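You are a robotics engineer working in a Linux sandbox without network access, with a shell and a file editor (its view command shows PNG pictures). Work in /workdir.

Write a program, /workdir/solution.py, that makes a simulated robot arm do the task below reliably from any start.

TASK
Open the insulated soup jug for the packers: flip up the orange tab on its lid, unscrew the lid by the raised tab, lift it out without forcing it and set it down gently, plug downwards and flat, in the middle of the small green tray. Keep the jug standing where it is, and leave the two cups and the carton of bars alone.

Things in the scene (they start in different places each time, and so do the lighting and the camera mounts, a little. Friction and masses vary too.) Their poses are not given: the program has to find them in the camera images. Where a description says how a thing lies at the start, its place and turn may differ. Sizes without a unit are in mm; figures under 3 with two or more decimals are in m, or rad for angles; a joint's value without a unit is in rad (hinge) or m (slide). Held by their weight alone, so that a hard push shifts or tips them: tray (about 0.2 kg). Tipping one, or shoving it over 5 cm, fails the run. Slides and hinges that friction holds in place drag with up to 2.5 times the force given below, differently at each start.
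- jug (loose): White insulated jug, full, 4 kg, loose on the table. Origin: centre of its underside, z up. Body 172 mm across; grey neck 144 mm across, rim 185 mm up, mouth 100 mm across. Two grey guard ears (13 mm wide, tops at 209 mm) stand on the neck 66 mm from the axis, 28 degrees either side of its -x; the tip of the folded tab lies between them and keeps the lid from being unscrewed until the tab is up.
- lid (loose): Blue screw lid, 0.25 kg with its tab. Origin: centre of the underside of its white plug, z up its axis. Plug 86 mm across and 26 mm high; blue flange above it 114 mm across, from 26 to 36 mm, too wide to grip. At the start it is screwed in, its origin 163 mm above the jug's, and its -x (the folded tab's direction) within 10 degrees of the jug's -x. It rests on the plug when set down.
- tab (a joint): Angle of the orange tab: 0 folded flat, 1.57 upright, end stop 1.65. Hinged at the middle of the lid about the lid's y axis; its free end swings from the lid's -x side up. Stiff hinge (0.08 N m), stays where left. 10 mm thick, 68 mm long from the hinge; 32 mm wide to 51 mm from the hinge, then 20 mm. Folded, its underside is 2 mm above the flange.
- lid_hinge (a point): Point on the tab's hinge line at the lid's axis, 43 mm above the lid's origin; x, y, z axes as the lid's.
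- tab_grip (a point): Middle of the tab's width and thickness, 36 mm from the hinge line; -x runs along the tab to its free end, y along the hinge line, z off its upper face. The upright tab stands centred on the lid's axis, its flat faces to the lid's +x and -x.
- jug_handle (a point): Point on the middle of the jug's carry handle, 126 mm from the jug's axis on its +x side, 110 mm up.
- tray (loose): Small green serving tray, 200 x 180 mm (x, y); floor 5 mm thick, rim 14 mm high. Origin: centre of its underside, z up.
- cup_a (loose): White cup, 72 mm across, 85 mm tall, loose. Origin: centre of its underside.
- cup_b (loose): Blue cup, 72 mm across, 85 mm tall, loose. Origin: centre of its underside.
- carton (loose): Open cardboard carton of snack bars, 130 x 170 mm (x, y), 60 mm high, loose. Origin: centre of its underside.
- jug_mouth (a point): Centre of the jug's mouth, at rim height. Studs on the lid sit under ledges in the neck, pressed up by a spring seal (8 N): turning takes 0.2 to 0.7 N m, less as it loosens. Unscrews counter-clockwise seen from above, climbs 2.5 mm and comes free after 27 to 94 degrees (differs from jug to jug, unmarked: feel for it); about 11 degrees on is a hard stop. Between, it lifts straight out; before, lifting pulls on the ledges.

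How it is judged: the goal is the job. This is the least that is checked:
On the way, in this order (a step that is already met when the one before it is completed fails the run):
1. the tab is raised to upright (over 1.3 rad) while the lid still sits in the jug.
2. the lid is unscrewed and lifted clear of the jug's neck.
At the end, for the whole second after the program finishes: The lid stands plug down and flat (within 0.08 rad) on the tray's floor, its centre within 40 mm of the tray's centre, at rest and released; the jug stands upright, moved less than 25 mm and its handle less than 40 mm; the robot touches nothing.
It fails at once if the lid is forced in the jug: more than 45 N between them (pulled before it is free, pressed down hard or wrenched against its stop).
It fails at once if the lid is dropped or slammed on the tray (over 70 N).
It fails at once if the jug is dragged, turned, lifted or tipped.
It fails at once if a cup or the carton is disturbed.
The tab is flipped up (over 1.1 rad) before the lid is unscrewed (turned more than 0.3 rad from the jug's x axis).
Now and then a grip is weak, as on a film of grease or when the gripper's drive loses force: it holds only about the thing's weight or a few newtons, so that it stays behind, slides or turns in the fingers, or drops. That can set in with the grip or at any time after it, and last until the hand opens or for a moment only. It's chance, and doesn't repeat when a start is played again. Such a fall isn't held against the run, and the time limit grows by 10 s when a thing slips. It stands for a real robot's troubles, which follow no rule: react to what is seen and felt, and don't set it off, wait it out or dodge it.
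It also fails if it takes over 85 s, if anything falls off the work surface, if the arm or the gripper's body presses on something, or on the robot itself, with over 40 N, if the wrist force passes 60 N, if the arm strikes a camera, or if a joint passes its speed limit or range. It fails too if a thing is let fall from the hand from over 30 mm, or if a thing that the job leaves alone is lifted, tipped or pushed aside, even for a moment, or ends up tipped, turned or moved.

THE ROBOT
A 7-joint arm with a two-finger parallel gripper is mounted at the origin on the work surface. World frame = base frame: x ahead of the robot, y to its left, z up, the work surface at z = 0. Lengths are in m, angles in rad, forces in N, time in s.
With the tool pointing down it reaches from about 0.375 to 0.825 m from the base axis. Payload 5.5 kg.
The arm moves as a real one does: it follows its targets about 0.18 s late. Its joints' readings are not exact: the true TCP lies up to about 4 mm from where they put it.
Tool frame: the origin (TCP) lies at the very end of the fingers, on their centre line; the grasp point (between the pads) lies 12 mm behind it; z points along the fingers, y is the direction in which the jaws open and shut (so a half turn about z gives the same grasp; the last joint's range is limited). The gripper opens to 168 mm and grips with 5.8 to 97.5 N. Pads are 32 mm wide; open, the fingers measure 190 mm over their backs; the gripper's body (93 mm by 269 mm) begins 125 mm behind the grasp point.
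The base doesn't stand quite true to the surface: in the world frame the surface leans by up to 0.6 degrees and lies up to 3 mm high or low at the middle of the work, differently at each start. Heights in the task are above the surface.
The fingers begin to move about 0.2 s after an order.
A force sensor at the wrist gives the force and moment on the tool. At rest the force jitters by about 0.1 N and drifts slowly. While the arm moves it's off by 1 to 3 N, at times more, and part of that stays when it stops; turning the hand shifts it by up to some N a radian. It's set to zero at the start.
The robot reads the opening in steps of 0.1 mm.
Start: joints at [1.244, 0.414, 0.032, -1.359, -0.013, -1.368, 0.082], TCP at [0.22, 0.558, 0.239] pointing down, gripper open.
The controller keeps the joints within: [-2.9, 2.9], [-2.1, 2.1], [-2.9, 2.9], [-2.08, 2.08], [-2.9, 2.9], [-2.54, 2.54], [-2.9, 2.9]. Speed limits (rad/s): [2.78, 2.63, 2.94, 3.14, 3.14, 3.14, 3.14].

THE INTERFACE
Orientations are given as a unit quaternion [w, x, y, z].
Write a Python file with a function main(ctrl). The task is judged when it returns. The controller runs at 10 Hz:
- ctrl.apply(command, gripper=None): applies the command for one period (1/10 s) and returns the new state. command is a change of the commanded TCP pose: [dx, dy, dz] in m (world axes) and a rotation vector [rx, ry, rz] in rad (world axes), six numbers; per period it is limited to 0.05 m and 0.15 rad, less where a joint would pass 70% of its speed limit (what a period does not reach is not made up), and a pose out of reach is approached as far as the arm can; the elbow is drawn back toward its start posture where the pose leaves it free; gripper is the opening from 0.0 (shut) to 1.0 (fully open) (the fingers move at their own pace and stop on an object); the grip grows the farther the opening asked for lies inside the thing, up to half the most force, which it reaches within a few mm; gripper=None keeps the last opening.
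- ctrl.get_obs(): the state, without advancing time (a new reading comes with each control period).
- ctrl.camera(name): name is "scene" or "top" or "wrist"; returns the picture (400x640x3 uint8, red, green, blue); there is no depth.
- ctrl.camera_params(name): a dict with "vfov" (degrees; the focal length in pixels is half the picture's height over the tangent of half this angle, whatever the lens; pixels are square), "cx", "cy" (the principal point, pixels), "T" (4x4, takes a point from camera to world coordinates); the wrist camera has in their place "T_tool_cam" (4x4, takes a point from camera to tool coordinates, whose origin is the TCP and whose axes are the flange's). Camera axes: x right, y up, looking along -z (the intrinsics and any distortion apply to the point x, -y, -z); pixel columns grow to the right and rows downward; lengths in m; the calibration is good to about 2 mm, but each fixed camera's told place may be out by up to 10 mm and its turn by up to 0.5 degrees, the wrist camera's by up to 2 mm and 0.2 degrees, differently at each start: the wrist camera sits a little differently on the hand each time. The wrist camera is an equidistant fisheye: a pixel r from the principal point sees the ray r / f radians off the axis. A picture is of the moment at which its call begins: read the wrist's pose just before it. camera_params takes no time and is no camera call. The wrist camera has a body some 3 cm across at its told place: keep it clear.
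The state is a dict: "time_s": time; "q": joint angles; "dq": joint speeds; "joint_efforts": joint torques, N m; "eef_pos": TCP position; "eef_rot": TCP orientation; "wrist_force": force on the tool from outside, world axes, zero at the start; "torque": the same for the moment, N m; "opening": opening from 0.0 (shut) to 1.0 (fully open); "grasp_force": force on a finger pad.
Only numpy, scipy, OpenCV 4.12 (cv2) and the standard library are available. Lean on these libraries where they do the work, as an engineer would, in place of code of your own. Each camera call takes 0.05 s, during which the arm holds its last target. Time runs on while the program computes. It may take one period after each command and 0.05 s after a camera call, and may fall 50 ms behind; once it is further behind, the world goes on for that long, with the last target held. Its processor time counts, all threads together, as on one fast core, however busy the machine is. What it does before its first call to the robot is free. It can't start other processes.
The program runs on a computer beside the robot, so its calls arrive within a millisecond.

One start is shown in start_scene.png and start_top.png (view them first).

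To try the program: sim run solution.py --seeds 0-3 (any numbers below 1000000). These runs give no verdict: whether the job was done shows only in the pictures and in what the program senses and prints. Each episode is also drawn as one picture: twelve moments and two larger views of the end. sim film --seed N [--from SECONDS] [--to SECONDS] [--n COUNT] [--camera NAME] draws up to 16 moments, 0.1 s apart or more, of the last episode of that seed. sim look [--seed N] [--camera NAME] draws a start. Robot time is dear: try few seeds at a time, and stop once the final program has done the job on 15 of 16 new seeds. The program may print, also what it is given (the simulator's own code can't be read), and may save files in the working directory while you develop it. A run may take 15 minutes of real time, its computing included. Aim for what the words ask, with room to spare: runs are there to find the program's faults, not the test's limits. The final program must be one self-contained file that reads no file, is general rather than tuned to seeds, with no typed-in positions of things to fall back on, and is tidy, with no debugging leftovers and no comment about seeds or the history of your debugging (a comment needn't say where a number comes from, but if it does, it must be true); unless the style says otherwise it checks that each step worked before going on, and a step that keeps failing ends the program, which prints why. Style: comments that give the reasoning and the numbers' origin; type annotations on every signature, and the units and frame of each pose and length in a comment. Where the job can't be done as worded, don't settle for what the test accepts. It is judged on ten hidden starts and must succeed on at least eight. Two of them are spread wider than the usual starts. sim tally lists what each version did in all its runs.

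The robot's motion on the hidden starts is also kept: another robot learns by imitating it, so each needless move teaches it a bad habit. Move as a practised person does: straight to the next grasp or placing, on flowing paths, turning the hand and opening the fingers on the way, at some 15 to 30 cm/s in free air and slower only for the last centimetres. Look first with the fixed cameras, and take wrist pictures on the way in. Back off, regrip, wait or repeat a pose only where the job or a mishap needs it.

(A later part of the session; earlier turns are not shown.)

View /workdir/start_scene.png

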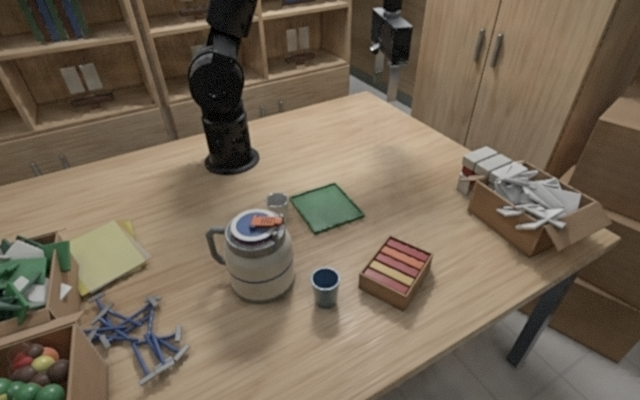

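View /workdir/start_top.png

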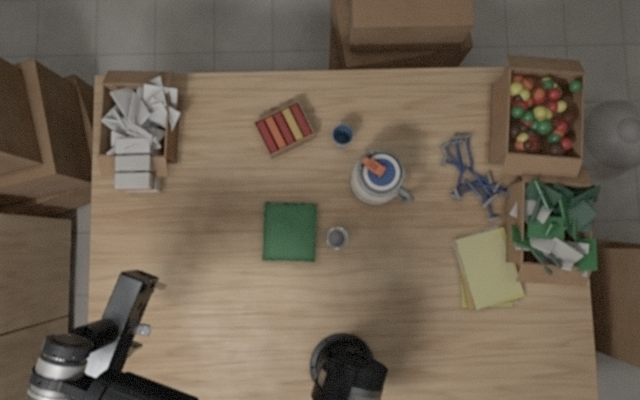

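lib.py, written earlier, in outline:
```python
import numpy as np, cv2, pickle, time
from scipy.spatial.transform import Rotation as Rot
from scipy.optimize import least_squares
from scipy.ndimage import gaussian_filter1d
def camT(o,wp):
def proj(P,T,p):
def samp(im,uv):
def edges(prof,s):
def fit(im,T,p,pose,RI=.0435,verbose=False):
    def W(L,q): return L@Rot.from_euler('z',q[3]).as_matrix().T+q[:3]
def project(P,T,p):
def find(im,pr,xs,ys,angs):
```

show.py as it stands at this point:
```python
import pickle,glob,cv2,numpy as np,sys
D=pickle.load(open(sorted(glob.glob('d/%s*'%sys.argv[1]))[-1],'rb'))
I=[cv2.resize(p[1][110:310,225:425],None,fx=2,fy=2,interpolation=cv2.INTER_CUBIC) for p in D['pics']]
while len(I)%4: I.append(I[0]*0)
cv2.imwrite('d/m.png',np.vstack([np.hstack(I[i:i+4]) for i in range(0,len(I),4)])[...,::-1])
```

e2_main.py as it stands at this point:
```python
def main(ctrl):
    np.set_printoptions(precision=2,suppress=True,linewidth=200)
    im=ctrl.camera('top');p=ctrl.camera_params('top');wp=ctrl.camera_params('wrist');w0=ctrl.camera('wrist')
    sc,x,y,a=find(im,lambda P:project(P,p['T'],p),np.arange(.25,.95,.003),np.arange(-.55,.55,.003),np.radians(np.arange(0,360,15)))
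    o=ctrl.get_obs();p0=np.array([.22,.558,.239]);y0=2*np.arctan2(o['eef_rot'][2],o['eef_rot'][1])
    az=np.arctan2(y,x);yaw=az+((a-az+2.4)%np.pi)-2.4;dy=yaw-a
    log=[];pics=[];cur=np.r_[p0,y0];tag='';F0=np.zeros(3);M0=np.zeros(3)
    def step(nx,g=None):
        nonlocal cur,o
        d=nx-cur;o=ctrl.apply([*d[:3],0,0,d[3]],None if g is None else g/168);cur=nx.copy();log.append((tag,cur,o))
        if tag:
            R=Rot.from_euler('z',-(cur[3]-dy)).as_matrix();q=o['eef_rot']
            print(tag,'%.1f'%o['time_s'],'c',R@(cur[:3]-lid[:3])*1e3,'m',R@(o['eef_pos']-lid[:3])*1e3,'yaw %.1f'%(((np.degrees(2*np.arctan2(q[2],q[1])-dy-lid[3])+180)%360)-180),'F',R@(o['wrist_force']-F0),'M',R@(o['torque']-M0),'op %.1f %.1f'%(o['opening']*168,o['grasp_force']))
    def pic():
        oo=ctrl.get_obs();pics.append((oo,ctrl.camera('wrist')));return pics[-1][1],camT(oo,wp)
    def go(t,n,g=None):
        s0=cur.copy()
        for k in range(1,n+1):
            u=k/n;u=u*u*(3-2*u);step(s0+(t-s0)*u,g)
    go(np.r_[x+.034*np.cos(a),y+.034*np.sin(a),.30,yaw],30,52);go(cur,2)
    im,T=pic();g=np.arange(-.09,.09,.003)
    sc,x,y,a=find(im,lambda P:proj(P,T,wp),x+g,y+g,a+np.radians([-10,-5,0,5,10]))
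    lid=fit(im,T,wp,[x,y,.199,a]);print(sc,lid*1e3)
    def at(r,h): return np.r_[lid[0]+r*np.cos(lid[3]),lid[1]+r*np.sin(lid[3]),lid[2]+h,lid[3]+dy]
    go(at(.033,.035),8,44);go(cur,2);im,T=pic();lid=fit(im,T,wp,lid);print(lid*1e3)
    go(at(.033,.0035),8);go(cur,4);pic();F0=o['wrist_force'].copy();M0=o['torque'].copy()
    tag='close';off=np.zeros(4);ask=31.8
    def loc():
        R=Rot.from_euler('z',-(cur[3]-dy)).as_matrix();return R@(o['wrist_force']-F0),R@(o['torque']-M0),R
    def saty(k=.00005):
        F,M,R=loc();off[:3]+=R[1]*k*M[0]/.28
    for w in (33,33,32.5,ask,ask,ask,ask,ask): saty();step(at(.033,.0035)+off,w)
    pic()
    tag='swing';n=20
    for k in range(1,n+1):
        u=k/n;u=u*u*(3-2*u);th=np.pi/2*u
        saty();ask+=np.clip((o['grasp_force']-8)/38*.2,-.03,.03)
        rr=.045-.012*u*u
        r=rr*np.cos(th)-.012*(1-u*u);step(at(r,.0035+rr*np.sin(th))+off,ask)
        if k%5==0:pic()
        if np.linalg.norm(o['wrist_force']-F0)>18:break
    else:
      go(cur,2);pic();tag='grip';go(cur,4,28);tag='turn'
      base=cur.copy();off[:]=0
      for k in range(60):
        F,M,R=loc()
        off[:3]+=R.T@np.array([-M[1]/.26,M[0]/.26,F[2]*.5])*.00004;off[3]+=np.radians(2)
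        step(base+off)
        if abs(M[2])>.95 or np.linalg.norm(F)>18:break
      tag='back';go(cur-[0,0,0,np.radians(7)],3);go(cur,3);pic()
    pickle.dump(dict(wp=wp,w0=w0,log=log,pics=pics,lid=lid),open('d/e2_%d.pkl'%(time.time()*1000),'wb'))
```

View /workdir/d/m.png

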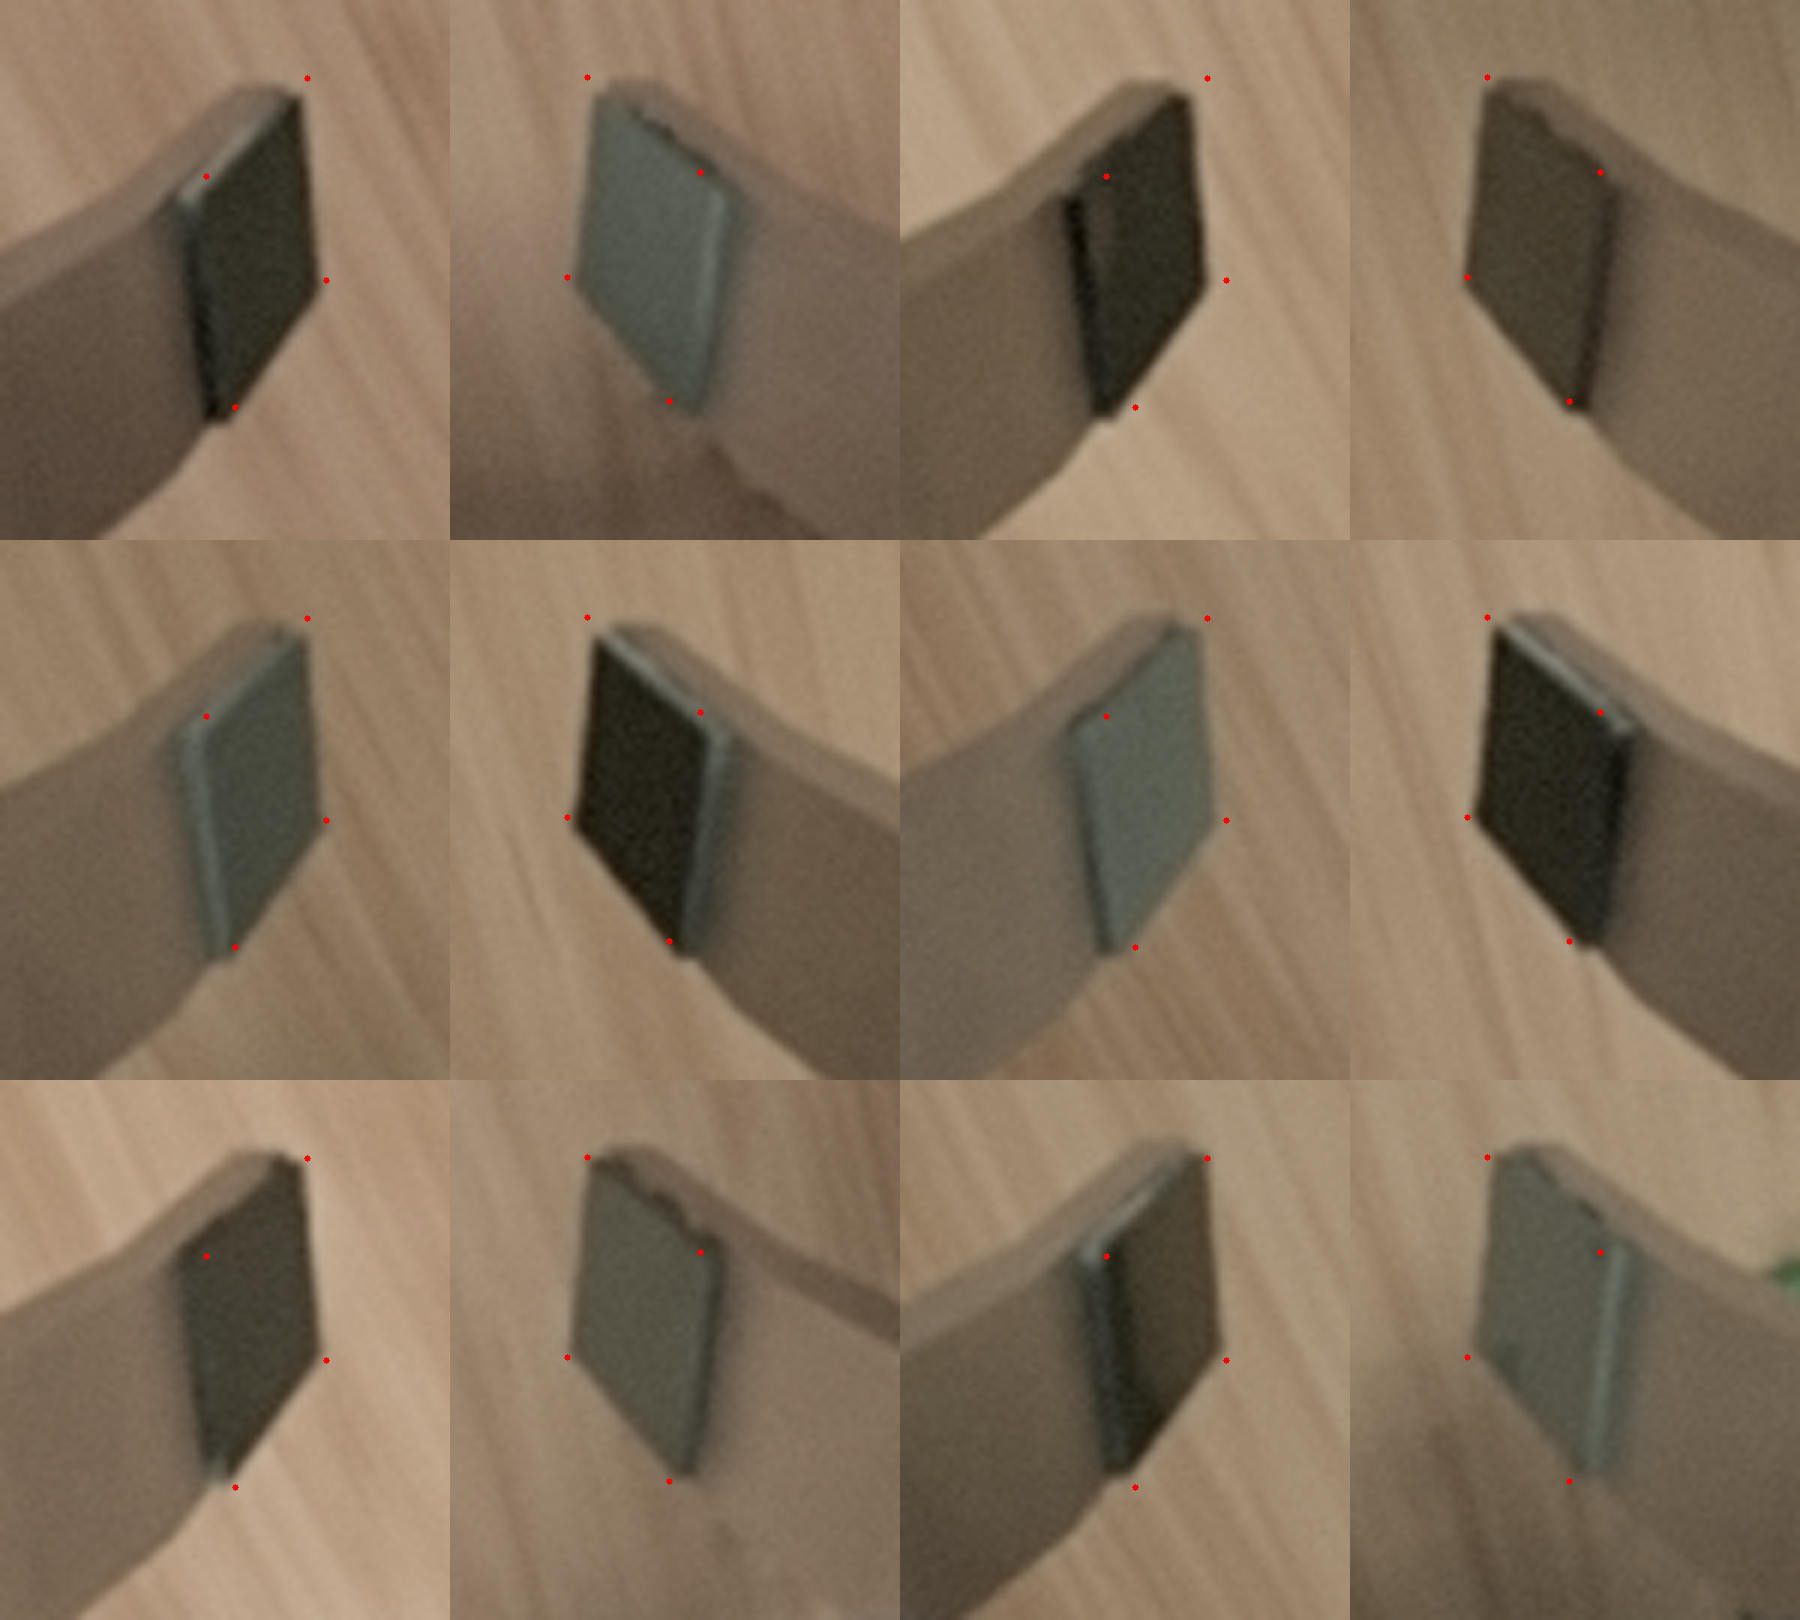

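```bash
cd /workdir; for s in $(seq 12 47); do sim look --seed $s --camera wrist; done | awk '{print $2}' >> d/wl.txt; cat >> lib.py <<'E'
def calib(im,wp,half=.084,px=-.015,pz=-.0015):
    im=im.astype(np.float32);T=wp['T_tool_cam'];L=[];N=[];A=[]
    for sy in (-1,1):
        for x in np.linspace(-.011,.010,12): L.append((x,sy*half,pz));N.append((0,0,1));A.append((1,0,0))
        for z in np.linspace(-.036,-.008,12): L.append((px,sy*half,z));N.append((-1,0,0));A.append((0,0,1))
    L,N,A=map(np.array,(L,N,A));d=np.zeros(3)
    for w in (5,2.5):
        uv=proj(L+d,T,wp);t=proj(L+d+A*1e-4,T,wp)-uv;n=np.c_[t[:,1],-t[:,0]];n/=np.linalg.norm(n,axis=1)[:,None]
        n*=np.sign(((proj(L+d+N*1e-4,T,wp)-uv)*n).sum(1))[:,None]
        s=np.arange(-w,w+.01,.25);c=samp(im,uv[:,None]+n[:,None]*s[None,:,None])
        e,st=edges(c[...,0]-.3*c[...,2],s*.001);uv=uv+n*e[:,None]*1000
        r=least_squares(lambda q:((proj(L+q,T,wp)-uv)*n).sum(1),d,loss='cauchy',f_scale=.4,x_scale=.001);d=r.x
    return d,r.fun
E
cat > t6.py <<'E'
from lib import *
import glob
np.set_printoptions(precision=2,suppress=True)
wp=pickle.load(open(sorted(glob.glob('d/e1*'))[0],'rb'))['wp'];A=[]
for i,f in enumerate(open('d/wl.txt').read().split()):
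    d,r=calib(cv2.imread(f)[...,::-1],wp);A.append(d*1e3);print(i,d*1e3,r.std().round(2),r.reshape(4,-1).mean(1))
print(np.mean(A,0),np.std(A,0))
E
python3 t6.py
```

```text
0 [-0.45  0.04 -1.37] 0.12 [ 0.05 -0.05 -0.04  0.05]
1 [ 0.01 -1.65 -1.29] 0.1 [ 0.04 -0.03 -0.03  0.03]
2 [-0.69  0.26 -0.81] 0.16 [-0.14  0.12  0.09 -0.11]
3 [ 0.81 -0.14 -1.78] 0.14 [ 0.05 -0.03 -0.03  0.03]
4 [ 1.08 -0.27  0.68] 0.1 [ 0.04 -0.04 -0.04  0.05]
5 [2.15 0.12 0.08] 0.21 [-0.13  0.13  0.13 -0.19]
6 [ 0.59  0.21 -2.34] 0.1 [ 0.02 -0.01 -0.01  0.01]
7 [ 0.55 -0.39 -1.16] 0.16 [ 0.04 -0.03 -0.02  0.02]
8 [ 0.25 -0.79 -1.32] 0.17 [-0.15  0.15  0.14 -0.15]
9 [ 0.8   0.57 -1.19] 0.33 [-0.05  0.05  0.05 -0.12]
10 [-0.24 -1.67 -0.  ] 0.13 [ 0.08 -0.09 -0.07  0.08]
11 [-0.65  0.57 -0.32] 0.5 [-0.11  0.11  0.1   0.18]
12 [ 1.27 -0.45 -2.04] 0.18 [ 0.   -0.01 -0.01 -0.07]
13 [ 0.89  1.   -1.71] 0.11 [-0.07  0.08  0.07 -0.07]
14 [-0.16  0.19 -0.72] 0.2 [-0.   -0.04 -0.02  0.01]
15 [ 0.63 -2.05 -1.69] 0.18 [-0.1   0.03  0.03 -0.03]
16 [-0.52 -0.42 -1.8 ] 0.11 [-0.05  0.05  0.04 -0.04]
17 [ 1.93 -0.58 -2.12] 0.28 [-0.11  0.12  0.1  -0.35]
18 [-0.44 -0.15 -1.98] 0.17 [-0.06  0.05  0.07 -0.08]
19 [ 0.37 -1.26 -0.76] 0.16 [-0.12  0.13  0.11 -0.11]
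20 [ 0.69 -0.19 -1.74] 0.1 [ 0.06 -0.06 -0.04  0.05]
21 [ 1.38  0.23 -1.41] 0.17 [-0.05  0.04  0.03 -0.03]
22 [ 0.17  0.34 -0.13] 0.14 [ 0.06 -0.08 -0.06  0.06]
23 [ 0.04  0.21 -2.45] 0.15 [-0.1   0.12  0.09 -0.09]
24 [ 2.41 -1.72 -0.23] 0.13 [ 0.09 -0.09 -0.07  0.08]
25 [-0.06 -1.52 -0.75] 0.15 [ 0.12 -0.1  -0.09  0.09]
26 [-0.87 -1.06 -1.29] 0.15 [-0.08  0.08  0.09 -0.12]
27 [ 1.07  1.33 -0.19] 0.12 [-0.07  0.07  0.06 -0.06]
28 [ 1.82 -0.82  0.22] 0.12 [-0.04  0.03  0.03 -0.03]
29 [-0.32  0.15 -1.59] 0.17 [ 0.13 -0.15 -0.12  0.12]
30 [-0.13 -0.28  0.1 ] 0.13 [ 0.05 -0.07 -0.04  0.05]
31 [ 1.87  1.31 -1.39] 0.18 [-0.17  0.17  0.14 -0.16]
32 [ 0.88 -0.78 -1.75] 0.15 [-0.11  0.12  0.11 -0.11]
33 [ 2.74 -0.47 -0.83] 0.19 [-0.17  0.15  0.15 -0.15]
34 [-0.57 -0.69 -0.89] 0.1 [-0.04  0.04  0.04 -0.04]
35 [-0.44 -0.08  0.49] 0.12 [ 0.06 -0.05 -0.06  0.05]
36 [ 1.27  0.57 -0.01] 0.1 [ 0.02 -0.03 -0.02  0.02]
37 [ 0.42 -0.65  0.44] 0.17 [-0.14  0.14  0.12 -0.15]
38 [-0.36  0.14 -1.15] 0.11 [-0.08  0.09  0.06 -0.08]
39 [ 1.38  0.8  -0.79] 0.15 [ 0.06 -0.06 -0.04  0.05]
40 [ 0.28 -1.71  0.71] 0.11 [ 0.04 -0.04 -0.03  0.04]
41 [ 1.65 -0.06 -2.53] 0.11 [-0.06  0.05  0.05 -0.05]
42 [ 0.51 -0.82 -0.7 ] 0.16 [ 0.01 -0.03 -0.01  0.01]
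43 [ 2.37 -0.22 -1.49] 0.14 [-0.11  0.13  0.11 -0.12]
44 [ 0.2  -1.29 -2.22] 0.1 [-0.04  0.03  0.03 -0.03]
45 [-0.2  -0.22 -0.47] 0.13 [-0.09  0.09  0.08 -0.08]
46 [ 2.15 -0.53 -0.71] 0.14 [ 0.09 -0.1  -0.09  0.1 ]
47 [1.4  0.01 0.6 ] 0.12 [-0.06  0.06  0.06 -0.05]
[ 0.62 -0.31 -0.95] [0.94 0.78 0.88]
```

```bash
cd /workdir; sed -i 's/px=-.015,pz=-.0015/px=-.0144,pz=-.0024/' lib.py; python3 - <<'E'
s=open('e2_main.py').read()
s=s.replace("    sc,x,y,a=find(im,lambda P:project","    d,_=calib(w0,wp);print('cal',d*1e3);wp['T_tool_cam']=wp['T_tool_cam'].copy();wp['T_tool_cam'][:3,3]-=d\n    sc,x,y,a=find(im,lambda P:project")
s=s.replace("yaw=az+((a-az+2.4)%np.pi)-2.4","yaw=az+((a-az+1.0)%np.pi)-1.0")
i=s.index("    tag='close'");j=s.index("    pickle.dump")
s=s[:i]+'''    tag='touch'
    for k in range(30):
        step(cur-[0,0,.0004,0])
        if o['wrist_force'][2]-F0[2]>4:break
    go(at(.033,.003),3);tag='';go(cur,2)
    tag='close';off=np.zeros(4);ask=31.75
    def loc():
        R=Rot.from_euler('z',-(cur[3]-dy)).as_matrix();return R@(o['wrist_force']-F0),R@(o['torque']-M0),R
    def saty(k=.00004):
        F,M,R=loc();off[:3]+=R[1]*k*M[0]/.28
    for w in (33,33,ask,ask,ask): saty();step(at(.033,.003)+off,w)
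    tag='swing';n=16
    for k in range(1,n+1):
        u=k/n;u=u*u*(3-2*u);th=1.4*u
        saty();ask+=np.clip((o['grasp_force']-10)/38*.2,-.03,.03)
        step(at(.045*np.cos(th)-.012,.003+.045*np.sin(th))+off,ask)
        if np.linalg.norm(o['wrist_force']-F0)>18:break
    else:
      go(cur,2);pic();tag='open';go(cur,2,80);tag='';go(at(0,.018)-[0,0,0,np.pi/2],18);dy-=np.pi/2;go(cur,2);pic();F0=o['wrist_force'].copy();M0=o['torque'].copy()
      tag='grip';go(cur,4,12);go(cur,5,5);pic();tag='turn'
      base=cur.copy();off[:]=0
      for k in range(60):
        F,M,R=loc()
        off[:3]+=R.T@np.array([-M[1]/.26,M[0]/.26,F[2]*.5])*.00003;off[3]+=np.radians(2)
        step(base+off)
        if abs(M[2])>.9 or np.linalg.norm(F)>18:break
      tag='back';go(cur-[0,0,0,np.radians(9)],3);go(cur,3);pic()
      tag='lift'
      for k in range(12):
        step(cur+[0,0,.0005*(k+1),0])
        if np.linalg.norm(loc()[0])>15:break
      go(cur,3);pic()
'''+s[j:]
open('e2_main.py','w').write(s)
E
cat lib.py e2_main.py > e2.py; sim run e2.py --seeds 1;python3 show.py e2
```

View /workdir/d/m.png

```text
seed 1: ran (21.63 s, 0.13 s of it while the program computed)
  peaks (forces smoothed over 0.04 s; joint_speed as a share of its limit): {'wrist_N': 10.59, 'joint_speed': 0.39}
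  printed:
    cal [-0.58 -1.66 -0.4 ]
    0.8974149 [ 536.87 -133.01  197.5  4655.77]
    [ 536.54 -132.34  197.64 4661.78]
    touch 5.9 c [33.   0.   3.1] m [32.87  0.07  1.54] yaw 0.0 F [-0.15 -0.25  3.96] M [-0.21  0.09 -0.01] op 44.0 2.7
    touch 6.0 c [33.   0.   2.7] m [32.88  0.07  1.64] yaw -0.0 F [-0.35 -0.53  3.86] M [-0.22  0.17 -0.03] op 44.0 2.5
    touch 6.1 c [33.   0.   2.3] m [32.88  0.07  1.45] yaw -0.0 F [-0.2  -0.21  4.63] M [-0.26  0.13 -0.01] op 44.0 2.9
    touch 6.2 c [33.    0.    2.48] m [32.87  0.07  1.12] yaw -0.0 F [-0.28 -0.44  4.99] M [-0.27  0.12 -0.02] op 44.0 3.1
    touch 6.3 c [33.    0.    2.82] m [32.88  0.07  0.98] yaw -0.0 F [-0.48 -0.52  4.85] M [-0.26  0.14 -0.02] op 44.0 3.3
    touch 6.4 c [33.  0.  3.] m [32.89  0.1   1.1 ] yaw -0.0 F [-0.71 -1.7   4.89] M [-0.55  0.2  -0.03] op 44.0 3.2
    close 6.7 c [33.  -0.1  3. ] m [32.89  0.13  1.36] yaw -0.0 F [-0.72 -1.75  4.35] M [-0.62  0.23 -0.03] op 44.0 2.9
    close 6.8 c [33.   -0.19  3.  ] m [32.87  0.1   1.39] yaw -0.0 F [-0.54 -0.75  4.34] M [-0.36  0.17 -0.02] op 44.0 2.9
    close 6.9 c [33.   -0.24  3.  ] m [33.18  0.1   1.41] yaw -0.0 F [-0.15  1.26  3.82] M [ 0.34 -0.09  0.  ] op 35.3 5.6
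    close 7.0 c [33.   -0.19  3.  ] m [33.14  0.62  1.64] yaw -0.0 F [0.65 2.67 3.08] M [ 0.47 -0.2  -0.05] op 33.5 6.3
    close 7.1 c [33.   -0.13  3.  ] m [33.02  0.54  1.65] yaw -0.0 F [0.56 2.51 3.38] M [ 0.42 -0.16 -0.07] op 32.1 6.1
    swing 7.2 c [32.99 -0.07  3.71] m [32.98  0.42  1.84] yaw -0.0 F [0.99 2.69 0.55] M [ 0.56 -0.28 -0.09] op 32.0 11.2
    swing 7.3 c [32.92  0.01  5.71] m [32.94  0.49  2.2 ] yaw -0.0 F [ 1.28  1.55 -6.47] M [ 0.17 -0.42 -0.  ] op 32.0 10.7
    swing 7.4 c [32.62  0.04  8.8 ] m [32.89  0.64  2.82] yaw 0.0 F [  1.29  -0.09 -10.29] M [-0.05 -0.44  0.05] op 32.0 11.5
    swing 7.5 c [31.93  0.03 12.77] m [32.59 -0.11  4.19] yaw -0.0 F [  2.19   5.46 -10.37] M [ 1.45 -0.71 -0.18] op 32.0 11.8
    swing 7.6 c [30.65  0.24 17.36] m [31.98 -0.58  7.55] yaw -0.0 F [ 1.57  4.01 -9.68] M [ 1.07 -0.48 -0.2 ] op 32.0 11.7
    swing 7.7 c [28.66  0.39 22.29] m [30.98 -0.55 12.19] yaw -0.0 F [ 1.42  3.17 -9.14] M [ 0.75 -0.23 -0.17] op 32.0 10.8
    swing 7.8 c [25.9   0.5  27.26] m [29.52 -0.44 17.42] yaw -0.0 F [-0.18  0.93 -8.69] M [ 0.22  0.19 -0.13] op 32.0 9.7
    swing 7.9 c [22.42  0.53 31.99] m [27.9  -0.37 22.58] yaw -0.1 F [-2.57  0.41 -9.3 ] M [ 0.01  0.73 -0.06] op 32.0 8.6
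    swing 8.0 c [18.35  0.53 36.22] m [26.02 -0.28 27.6 ] yaw -0.2 F [-2.05  0.03 -8.44] M [-0.07  0.72 -0.02] op 32.0 8.0
    swing 8.1 c [13.92  0.52 39.79] m [22.98 -0.12 32.39] yaw -0.2 F [ 0.3  -1.36 -6.82] M [-0.35 -0.04 -0.03] op 32.0 7.5
    swing 8.2 c [ 9.4   0.47 42.59] m [18.79  0.13 36.69] yaw -0.1 F [ 2.74 -1.7  -4.93] M [-0.59 -0.68 -0.02] op 31.9 7.2
    swing 8.3 c [ 5.09  0.39 44.63] m [13.97  0.4  40.2 ] yaw -0.1 F [ 3.74 -2.71 -2.65] M [-0.63 -1.01 -0.  ] op 31.9 7.1
    swing 8.4 c [ 1.3   0.3  45.99] m [ 8.98  0.75 42.81] yaw -0.0 F [ 3.98 -1.48 -1.66] M [-0.4  -1.08 -0.01] op 31.9 7.0
    swing 8.5 c [-1.7   0.24 46.81] m [ 4.53  0.89 44.67] yaw 0.0 F [ 4.11 -0.82 -1.1 ] M [-0.34 -1.19 -0.  ] op 31.9 7.1
    swing 8.6 c [-3.66  0.19 47.22] m [ 0.77  1.   46.06] yaw 0.0 F [ 3.59 -1.74 -1.79] M [-0.52 -1.05 -0.01] op 31.9 7.1
    swing 8.7 c [-4.35  0.12 47.35] m [-2.07  1.17 46.99] yaw 0.0 F [ 3.29 -2.73 -3.22] M [-0.8  -0.89 -0.02] op 31.9 7.2
    swing 8.8 c [-4.35  0.12 47.35] m [-3.74  1.38 47.52] yaw 0.0 F [ 2.56 -3.36 -4.94] M [-1.   -0.75 -0.01] op 31.9 7.4
    swing 8.9 c [-4.35  0.12 47.35] m [-4.34  1.47 47.69] yaw 0.0 F [ 2.95 -3.63 -4.36] M [-1.   -0.76 -0.02] op 31.9 7.7
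    open 9.0 c [-4.35  0.12 47.35] m [-4.72  1.26 47.61] yaw 0.0 F [ 4.02  0.36 -1.37] M [ 0.08 -1.03 -0.04] op 31.9 7.7
    open 9.1 c [-4.35  0.12 47.35] m [-5.    1.14 47.59] yaw 0.1 F [4.24 1.3  0.35] M [ 0.43 -1.14 -0.04] op 31.9 7.7
    grip 11.3 c [ 0.  0. 18.] m [-2.01 -0.16 17.84] yaw 0.2 F [ 0.01  0.18 -0.18] M [ 0.01  0.04 -0.  ] op 80.0 0.0
    grip 11.4 c [ 0.  0. 18.] m [-1.37 -0.11 17.01] yaw 0.1 F [-0.04  0.46  0.12] M [0.02 0.03 0.01] op 80.0 0.0
    grip 11.5 c [ 0.  0. 18.] m [-0.7  -0.29 16.1 ] yaw 0.0 F [ 0.27  0.3  -0.26] M [ 0.03  0.   -0.01] op 66.4 0.0
    grip 11.6 c [ 0.  0. 18.] m [-0.43 -0.32 15.93] yaw -0.0 F [ 0.11  0.49 -0.32] M [ 0.02  0.   -0.  ] op 45.5 0.0
    grip 11.7 c [ 0.  0. 18.] m [ 0.14 -0.08 16.68] yaw -0.0 F [ 3.85 -0.24  1.67] M [-0.05 -0.75 -0.01] op 23.7 1.3
    grip 11.8 c [ 0.  0. 18.] m [ 0.38  0.08 17.43] yaw -0.0 F [ 2.   -0.27  1.2 ] M [-0.11 -0.2  -0.  ] op 13.5 2.8
    grip 11.9 c [ 0.  0. 18.] m [-0.31  0.07 17.31] yaw -0.0 F [ 1.39  0.34 -2.04] M [ 0.12 -0.26 -0.01] op 9.9 48.3
    grip 12.0 c [ 0.  0. 18.] m [-0.32  0.07 17.3 ] yaw -0.0 F [ 1.34  0.3  -2.46] M [ 0.03 -0.22 -0.01] op 9.9 48.3
    grip 12.1 c [ 0.  0. 18.] m [-0.31  0.07 17.33] yaw -0.0 F [ 1.18  0.24 -2.89] M [ 0.02 -0.14  0.01] op 9.9 48.3
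    turn 12.2 c [ 0.02  0.   17.96] m [-0.3   0.09 17.37] yaw 0.0 F [ 0.58 -0.05 -3.77] M [ 0.02 -0.05 -0.02] op 9.9 48.3
    turn 12.3 c [ 0.02  0.   17.9 ] m [-0.27  0.1  17.33] yaw 1.0 F [ 0.53  0.3  -3.23] M [ 0.04  0.08 -0.25] op 9.9 48.4
    turn 12.4 c [ 0.01  0.01 17.85] m [-0.32  0.14 17.32] yaw 2.7 F [ 0.7  -0.35 -2.82] M [-0.02  0.02 -0.25] op 9.9 48.4
    turn 12.5 c [ 0.01  0.   17.81] m [-0.36  0.21 17.33] yaw 4.6 F [-0.03 -0.17 -3.54] M [ 0.    0.08 -0.26] op 9.9 48.4
    turn 12.6 c [ 0.    0.01 17.76] m [-0.3   0.21 17.33] yaw 6.5 F [-0.33 -0.03 -3.24] M [ 0.02  0.11 -0.26] op 9.9 48.4
    turn 12.7 c [-0.01  0.01 17.71] m [-0.23  0.2  17.31] yaw 8.5 F [ 0.2  -0.21 -2.69] M [ 0.    0.11 -0.25] op 9.9 48.4
    turn 12.8 c [-0.02  0.01 17.67] m [-0.21  0.22 17.3 ] yaw 10.5 F [ 0.24  0.3  -2.94] M [-0.03  0.12 -0.24] op 9.9 48.3
    turn 12.9 c [-0.04  0.01 17.62] m [-0.18  0.25 17.3 ] yaw 12.5 F [-0.11  0.54 -1.54] M [-0.04  0.14 -0.22] op 9.9 48.3
    turn 13.0 c [-0.05  0.   17.6 ] m [-0.17  0.26 17.27] yaw 14.5 F [ 0.35  0.03 -2.33] M [-0.03  0.07 -0.24] op 9.9 48.3
    turn 13.1 c [-0.06  0.   17.57] m [-0.16  0.26 17.24] yaw 16.5 F [ 0.13  0.24 -1.7 ] M [-0.04  0.1  -0.25] op 9.9 48.3
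    turn 13.2 c [-0.07  0.   17.54] m [-0.15  0.27 17.24] yaw 18.5 F [ 0.28  0.52 -1.91] M [-0.05  0.09 -0.22] op 9.9 48.3
    turn 13.3 c [-0.08 -0.   17.51] m [-0.14  0.29 17.22] yaw 20.5 F [ 0.21  0.65 -1.88] M [-0.05  0.1  -0.23] op 9.9 48.3
    turn 13.4 c [-0.09 -0.   17.48] m [-0.14  0.3  17.21] yaw 22.5 F [ 0.19  0.18 -1.53] M [-0.03  0.09 -0.22] op 9.9 48.3
    turn 13.5 c [-0.11 -0.   17.46] m [-0.12  0.31 17.21] yaw 24.5 F [ 0.24  0.31 -1.35] M [-0.03  0.09 -0.21] op 9.9 48.3
    turn 13.6 c [-0.12 -0.   17.44] m [-0.1   0.34 17.22] yaw 26.5 F [ 0.75  0.2  -1.21] M [-0.04  0.09 -0.2 ] op 9.9 48.3
    turn 13.7 c [-0.13 -0.   17.42] m [-0.09  0.33 17.19] yaw 28.5 F [ 0.23  0.44 -1.44] M [-0.03  0.08 -0.2 ] op 9.9 48.3
    turn 13.8 c [-0.14 -0.   17.4 ] m [-0.08  0.33 17.18] yaw 30.5 F [ 0.82  0.72 -1.65] M [-0.04  0.09 -0.21] op 9.9 48.3
    turn 13.9 c [-0.15 -0.   17.38] m [-0.07  0.34 17.17] yaw 32.5 F [ 0.22  0.34 -1.25] M [-0.04  0.09 -0.21] op 9.9 48.3
    turn 14.0 c [-0.16 -0.   17.36] m [-0.06  0.34 17.16] yaw 34.5 F [ 0.52  0.43 -0.93] M [-0.04  0.09 -0.21] op 9.9 48.3
    turn 14.1 c [-0.17  0.   17.34] m [-0.05  0.35 17.16] yaw 36.5 F [ 0.48  0.39 -0.75] M [-0.03  0.09 -0.2 ] op 9.9 48.3
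    turn 14.2 c [-0.18  0.   17.33] m [-0.03  0.36 17.15] yaw 38.5 F [0.62 0.47 0.03] M [-0.02  0.08 -0.2 ] op 9.9 48.3
    turn 14.3 c [-0.19  0.01 17.33] m [-0.01  0.37 17.17] yaw 40.5 F [ 0.8  -0.01 -0.46] M [-0.03  0.07 -0.22] op 9.9 48.3
    turn 14.4 c [-0.19  0.01 17.32] m [-0.01  0.36 17.15] yaw 42.5 F [ 0.47  0.54 -1.01] M [-0.03  0.08 -0.2 ] op 9.9 48.3
    turn 14.5 c [-0.2   0.02 17.31] m [-0.01  0.36 17.14] yaw 44.5 F [ 0.44  0.53 -0.86] M [-0.02  0.08 -0.2 ] op 9.9 48.3
    turn 14.6 c [-0.21  0.02 17.3 ] m [-0.01  0.36 17.13] yaw 46.5 F [ 0.84  0.71 -0.64] M [-0.    0.09 -0.19] op 9.9 48.3
    turn 14.7 c [-0.22  0.03 17.29] m [ 0.    0.36 17.13] yaw 48.5 F [ 0.61  0.41 -0.28] M [-0.    0.08 -0.2 ] op 9.9 48.3
    turn 14.8 c [-0.23  0.04 17.28] m [ 0.01  0.37 17.13] yaw 50.5 F [ 0.8   0.75 -0.24] M [ 0.01  0.08 -0.2 ] op 9.9 48.3
    turn 14.9 c [-0.24  0.04 17.28] m [ 0.02  0.37 17.13] yaw 52.5 F [ 0.41  0.36 -0.08] M [ 0.01  0.07 -0.18] op 9.9 48.3
    turn 15.0 c [-0.24  0.05 17.28] m [ 0.02  0.39 17.14] yaw 54.5 F [1.15 0.2  0.39] M [ 0.03  0.13 -0.15] op 9.9 48.3
    turn 15.1 c [-0.26  0.07 17.28] m [ 0.08  0.39 17.23] yaw 56.5 F [0.8  0.14 2.91] M [ 0.03  0.16 -0.13] op 9.9 48.3
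    turn 15.2 c [-0.27  0.08 17.33] m [ 0.18  0.39 17.39] yaw 58.5 F [0.48 0.59 3.24] M [ 0.02  0.14 -0.1 ] op 9.9 48.3
    turn 15.3 c [-0.29  0.09 17.38] m [ 0.25  0.39 17.5 ] yaw 60.5 F [1.09 0.32 3.59] M [ 0.02  0.1  -0.09] op 9.9 48.3
    turn 15.4 c [-0.29  0.11 17.43] m [ 0.26  0.38 17.57] yaw 62.5 F [1.13 0.3  4.46] M [ 0.03  0.1  -0.09] op 9.9 48.3
    turn 15.5 c [-0.3   0.12 17.5 ] m [ 0.27  0.38 17.6 ] yaw 64.5 F [0.84 0.65 3.59] M [ 0.04  0.09 -0.09] op 9.9 48.3
    turn 15.6 c [-0.31  0.13 17.55] m [ 0.29  0.38 17.65] yaw 66.5 F [0.87 0.11 3.37] M [ 0.04  0.11 -0.08] op 9.9 48.3
    turn 15.7 c [-0.31  0.15 17.6 ] m [ 0.32  0.39 17.7 ] yaw 68.5 F [0.82 0.97 3.28] M [ 0.06  0.1  -0.09] op 9.9 48.3
    turn 15.8 c [-0.32  0.17 17.65] m [ 0.34  0.39 17.75] yaw 70.5 F [1.05 0.38 3.32] M [ 0.05  0.1  -0.08] op 9.9 48.3
    turn 15.9 c [-0.33  0.19 17.7 ] m [ 0.36  0.39 17.79] yaw 72.5 F [0.92 0.59 3.69] M [ 0.05  0.09 -0.08] op 9.9 48.3
    turn 16.0 c [-0.33  0.2  17.76] m [ 0.38  0.38 17.84] yaw 74.5 F [ 0.56 -0.06  3.49] M [ 0.07  0.09 -0.09] op 9.9 48.3
    turn 16.1 c [-0.33  0.22 17.81] m [ 0.41  0.38 17.88] yaw 76.5 F [0.86 0.09 3.03] M [ 0.06  0.08 -0.09] op 9.9 48.3
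    turn 16.2 c [-0.33  0.24 17.85] m [ 0.44  0.38 17.93] yaw 78.5 F [1.05 0.65 3.26] M [ 0.08  0.09 -0.08] op 9.9 48.3
    turn 16.3 c [-0.33  0.26 17.9 ] m [ 0.47  0.38 17.97] yaw 80.5 F [1.45 0.47 3.39] M [ 0.07  0.09 -0.08] op 9.9 48.3
    turn 16.4 c [-0.34  0.28 17.95] m [ 0.49  0.37 18.02] yaw 82.5 F [1.4  0.36 3.27] M [ 0.09  0.08 -0.08] op 9.9 48.3
    turn 16.5 c [-0.33  0.3  18.  ] m [ 0.52  0.37 18.06] yaw 84.5 F [1.07 0.73 2.78] M [ 0.1   0.08 -0.08] op 9.9 48.3
    turn 16.6 c [-0.33  0.33 18.04] m [ 0.55  0.36 18.1 ] yaw 86.5 F [1.42 0.63 2.8 ] M [ 0.1   0.08 -0.07] op 9.9 48.3
    turn 16.7 c [-0.33  0.35 18.09] m [ 0.67  0.29 18.18] yaw 88.5 F [ 4.21 -0.39  2.16] M [-0.14 -0.73 -0.28] op 9.9 48.4
    turn 16.8 c [-0.23  0.34 18.12] m [ 0.78  0.23 18.22] yaw 90.4 F [ 2.9  -0.19  0.66] M [ 0.01 -0.34 -0.88] op 9.9 48.6
    turn 16.9 c [-0.18  0.35 18.13] m [ 0.72  0.23 18.18] yaw 92.4 F [1.81 0.29 2.46] M [ 0.17  0.01 -0.72] op 9.9 48.5
    turn 17.0 c [-0.17  0.38 18.17] m [ 0.76  0.22 18.18] yaw 94.4 F [ 1.73 -0.    2.36] M [ 0.18  0.09 -0.68] op 9.9 48.4
    turn 17.1 c [-0.17  0.4  18.2 ] m [ 0.8   0.21 18.18] yaw 96.4 F [1.2  0.61 2.08] M [ 0.2   0.08 -0.77] op 9.9 48.5
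    turn 17.2 c [-0.16  0.43 18.23] m [ 0.82  0.2  18.19] yaw 98.4 F [1.73 0.17 1.43] M [ 0.2   0.06 -0.72] op 9.9 48.5
    turn 17.3 c [-0.15  0.46 18.25] m [ 0.83  0.19 18.2 ] yaw 100.4 F [ 1.45 -0.18  0.43] M [ 0.19  0.04 -0.7 ] op 9.9 48.5
    turn 17.4 c [-0.14  0.49 18.26] m [ 0.83  0.2  18.21] yaw 102.4 F [ 1.62 -0.02  1.08] M [ 0.2   0.03 -0.72] op 9.9 48.5
    turn 17.5 c [-0.13  0.52 18.28] m [ 0.82  0.2  18.22] yaw 104.4 F [2.14 0.11 0.93] M [ 0.21  0.03 -0.72] op 9.9 48.5
    turn 17.6 c [-0.11  0.54 18.29] m [ 0.83  0.2  18.22] yaw 106.4 F [1.63 0.08 0.77] M [ 0.21  0.04 -0.71] op 9.9 48.4
    turn 17.7 c [-0.09  0.57 18.3 ] m [ 0.83  0.21 18.22] yaw 108.4 F [2.2  0.34 0.84] M [ 0.23  0.04 -0.71] op 9.9 48.5
    turn 17.8 c [-0.08  0.6  18.31] m [ 0.82  0.21 18.23] yaw 110.4 F [2.05 0.38 0.86] M [ 0.23  0.03 -0.72] op 9.9 48.4
    turn 17.9 c [-0.06  0.63 18.33] m [ 0.83  0.2  18.23] yaw 112.4 F [2.25 0.25 0.44] M [ 0.19 -0.02 -0.75] op 9.9 48.5
    turn 18.0 c [-0.03  0.65 18.33] m [ 0.84  0.2  18.24] yaw 114.4 F [ 2.11 -0.11  0.39] M [ 0.18 -0.02 -0.73] op 9.9 48.5
    turn 18.1 c [-0.01  0.68 18.34] m [ 0.83  0.19 18.24] yaw 116.4 F [ 2.16 -0.44  0.41] M [ 0.17 -0.03 -0.71] op 9.9 48.4
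    back 18.2 c [-0.03  0.67 18.34] m [ 0.82  0.26 18.25] yaw 118.1 F [ 1.57 -0.61  0.74] M [ 0.15  0.07 -0.63] op 9.9 48.4
    back 18.3 c [-0.09  0.67 18.34] m [ 0.74  0.29 18.27] yaw 118.1 F [ 4.06  0.08 -0.32] M [ 0.32 -0.46 -0.49] op 9.9 48.4
    back 18.4 c [-0.11  0.67 18.34] m [-0.61 -0.22 18.54] yaw 115.8 F [ 2.84 -0.35  1.7 ] M [ 0.09 -0.37 -0.04] op 9.9 48.3
    back 18.5 c [-0.11  0.67 18.34] m [-1.12 -0.62 19.22] yaw 113.4 F [ 5.63 -0.79  1.8 ] M [-0.13 -1.27  0.14] op 9.8 48.5
    back 18.6 c [-0.11  0.67 18.34] m [-0.85 -0.57 19.29] yaw 112.0 F [ 2.17 -0.97  1.53] M [-0.16  0.02  0.07] op 9.9 48.5
    back 18.7 c [-0.11  0.67 18.34] m [-0.49 -0.3  18.64] yaw 111.4 F [ 0.55 -1.41  2.04] M [-0.04  0.42  0.06] op 9.9 48.5
    lift 18.9 c [-0.11  0.67 18.84] m [ 0.15  0.   17.95] yaw 111.1 F [ 0.2  -0.84  3.18] M [0.04 0.54 0.04] op 9.9 48.5
    lift 19.0 c [-0.11  0.67 19.84] m [ 0.69  0.18 18.08] yaw 111.0 F [ 0.73 -1.    2.75] M [-0.05  0.39  0.01] op 9.9 48.5
    lift 19.1 c [-0.11  0.67 21.34] m [ 0.73  0.3  18.81] yaw 111.0 F [ 1.58 -1.79  1.53] M [-0.21  0.11  0.04] op 9.9 48.5
    lift 19.2 c [-0.11  0.67 23.34] m [ 0.62  0.57 19.88] yaw 111.0 F [ 1.53 -0.95  0.04] M [-0.1  -0.06 -0.  ] op 9.8 48.5
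    lift 19.3 c [-0.11  0.67 25.84] m [ 0.34  0.93 21.16] yaw 110.9 F [ 2.06 -0.05 -2.8 ] M [-0.01 -0.03 -0.01] op 9.8 48.5
    lift 19.4 c [-0.11  0.67 28.84] m [ 0.04  1.09 22.79] yaw 110.9 F [ 2.06 -0.11 -2.73] M [ 0.02 -0.02 -0.  ] op 9.8 48.5
    lift 19.5 c [-0.11  0.67 32.34] m [-0.07  1.05 24.88] yaw 111.0 F [ 1.49 -0.55 -2.81] M [ 0.   -0.02 -0.02] op 9.8 48.5
    lift 19.6 c [-0.11  0.67 36.34] m [-0.18  1.04 27.44] yaw 111.0 F [ 1.63 -0.23 -2.96] M [-0.   -0.03  0.01] op 9.8 48.5
    lift 19.7 c [-0.11  0.67 40.84] m [-0.16  0.98 31.39] yaw 111.0 F [ 0.63  0.03 -2.7 ] M [ 0.02 -0.03  0.01] op 9.8 48.5
    lift 19.8 c [-0.11  0.67 45.84] m [ 0.01  0.85 36.39] yaw 111.0 F [ 1.8  -0.88 -2.19] M [ 0.01 -0.03 -0.  ] op 9.8 48.5
    lift 19.9 c [-0.11  0.67 51.34] m [ 0.14  0.77 41.67] yaw 111.0 F [ 1.83 -0.12 -2.6 ] M [ 0.01 -0.02  0.  ] op 9.8 48.5
    lift 20.0 c [-0.11  0.67 57.34] m [ 0.17  0.76 47.05] yaw 111.0 F [ 1.14  0.38 -2.56] M [ 0.02 -0.02  0.  ] op 9.8 48.5
    lift 20.1 c [-0.11  0.67 57.34] m [ 0.31  0.68 52.51] yaw 111.0 F [ 1.03  0.48 -1.98] M [0.02 0.   0.  ] op 9.8 48.5
    lift 20.2 c [-0.11  0.67 57.34] m [ 0.69  0.47 55.9 ] yaw 111.0 F [ 1.81  0.02 -1.73] M [ 0.   -0.05  0.  ] op 9.8 48.5
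    lift 20.3 c [-0.11  0.67 57.34] m [ 0.27  0.67 56.66] yaw 111.0 F [ 1.44  0.23 -2.45] M [ 0.02 -0.02 -0.  ] op 9.8 48.5
seed 1 drawn, picture: /workdir/pics/film_8_1.png
1 run
```

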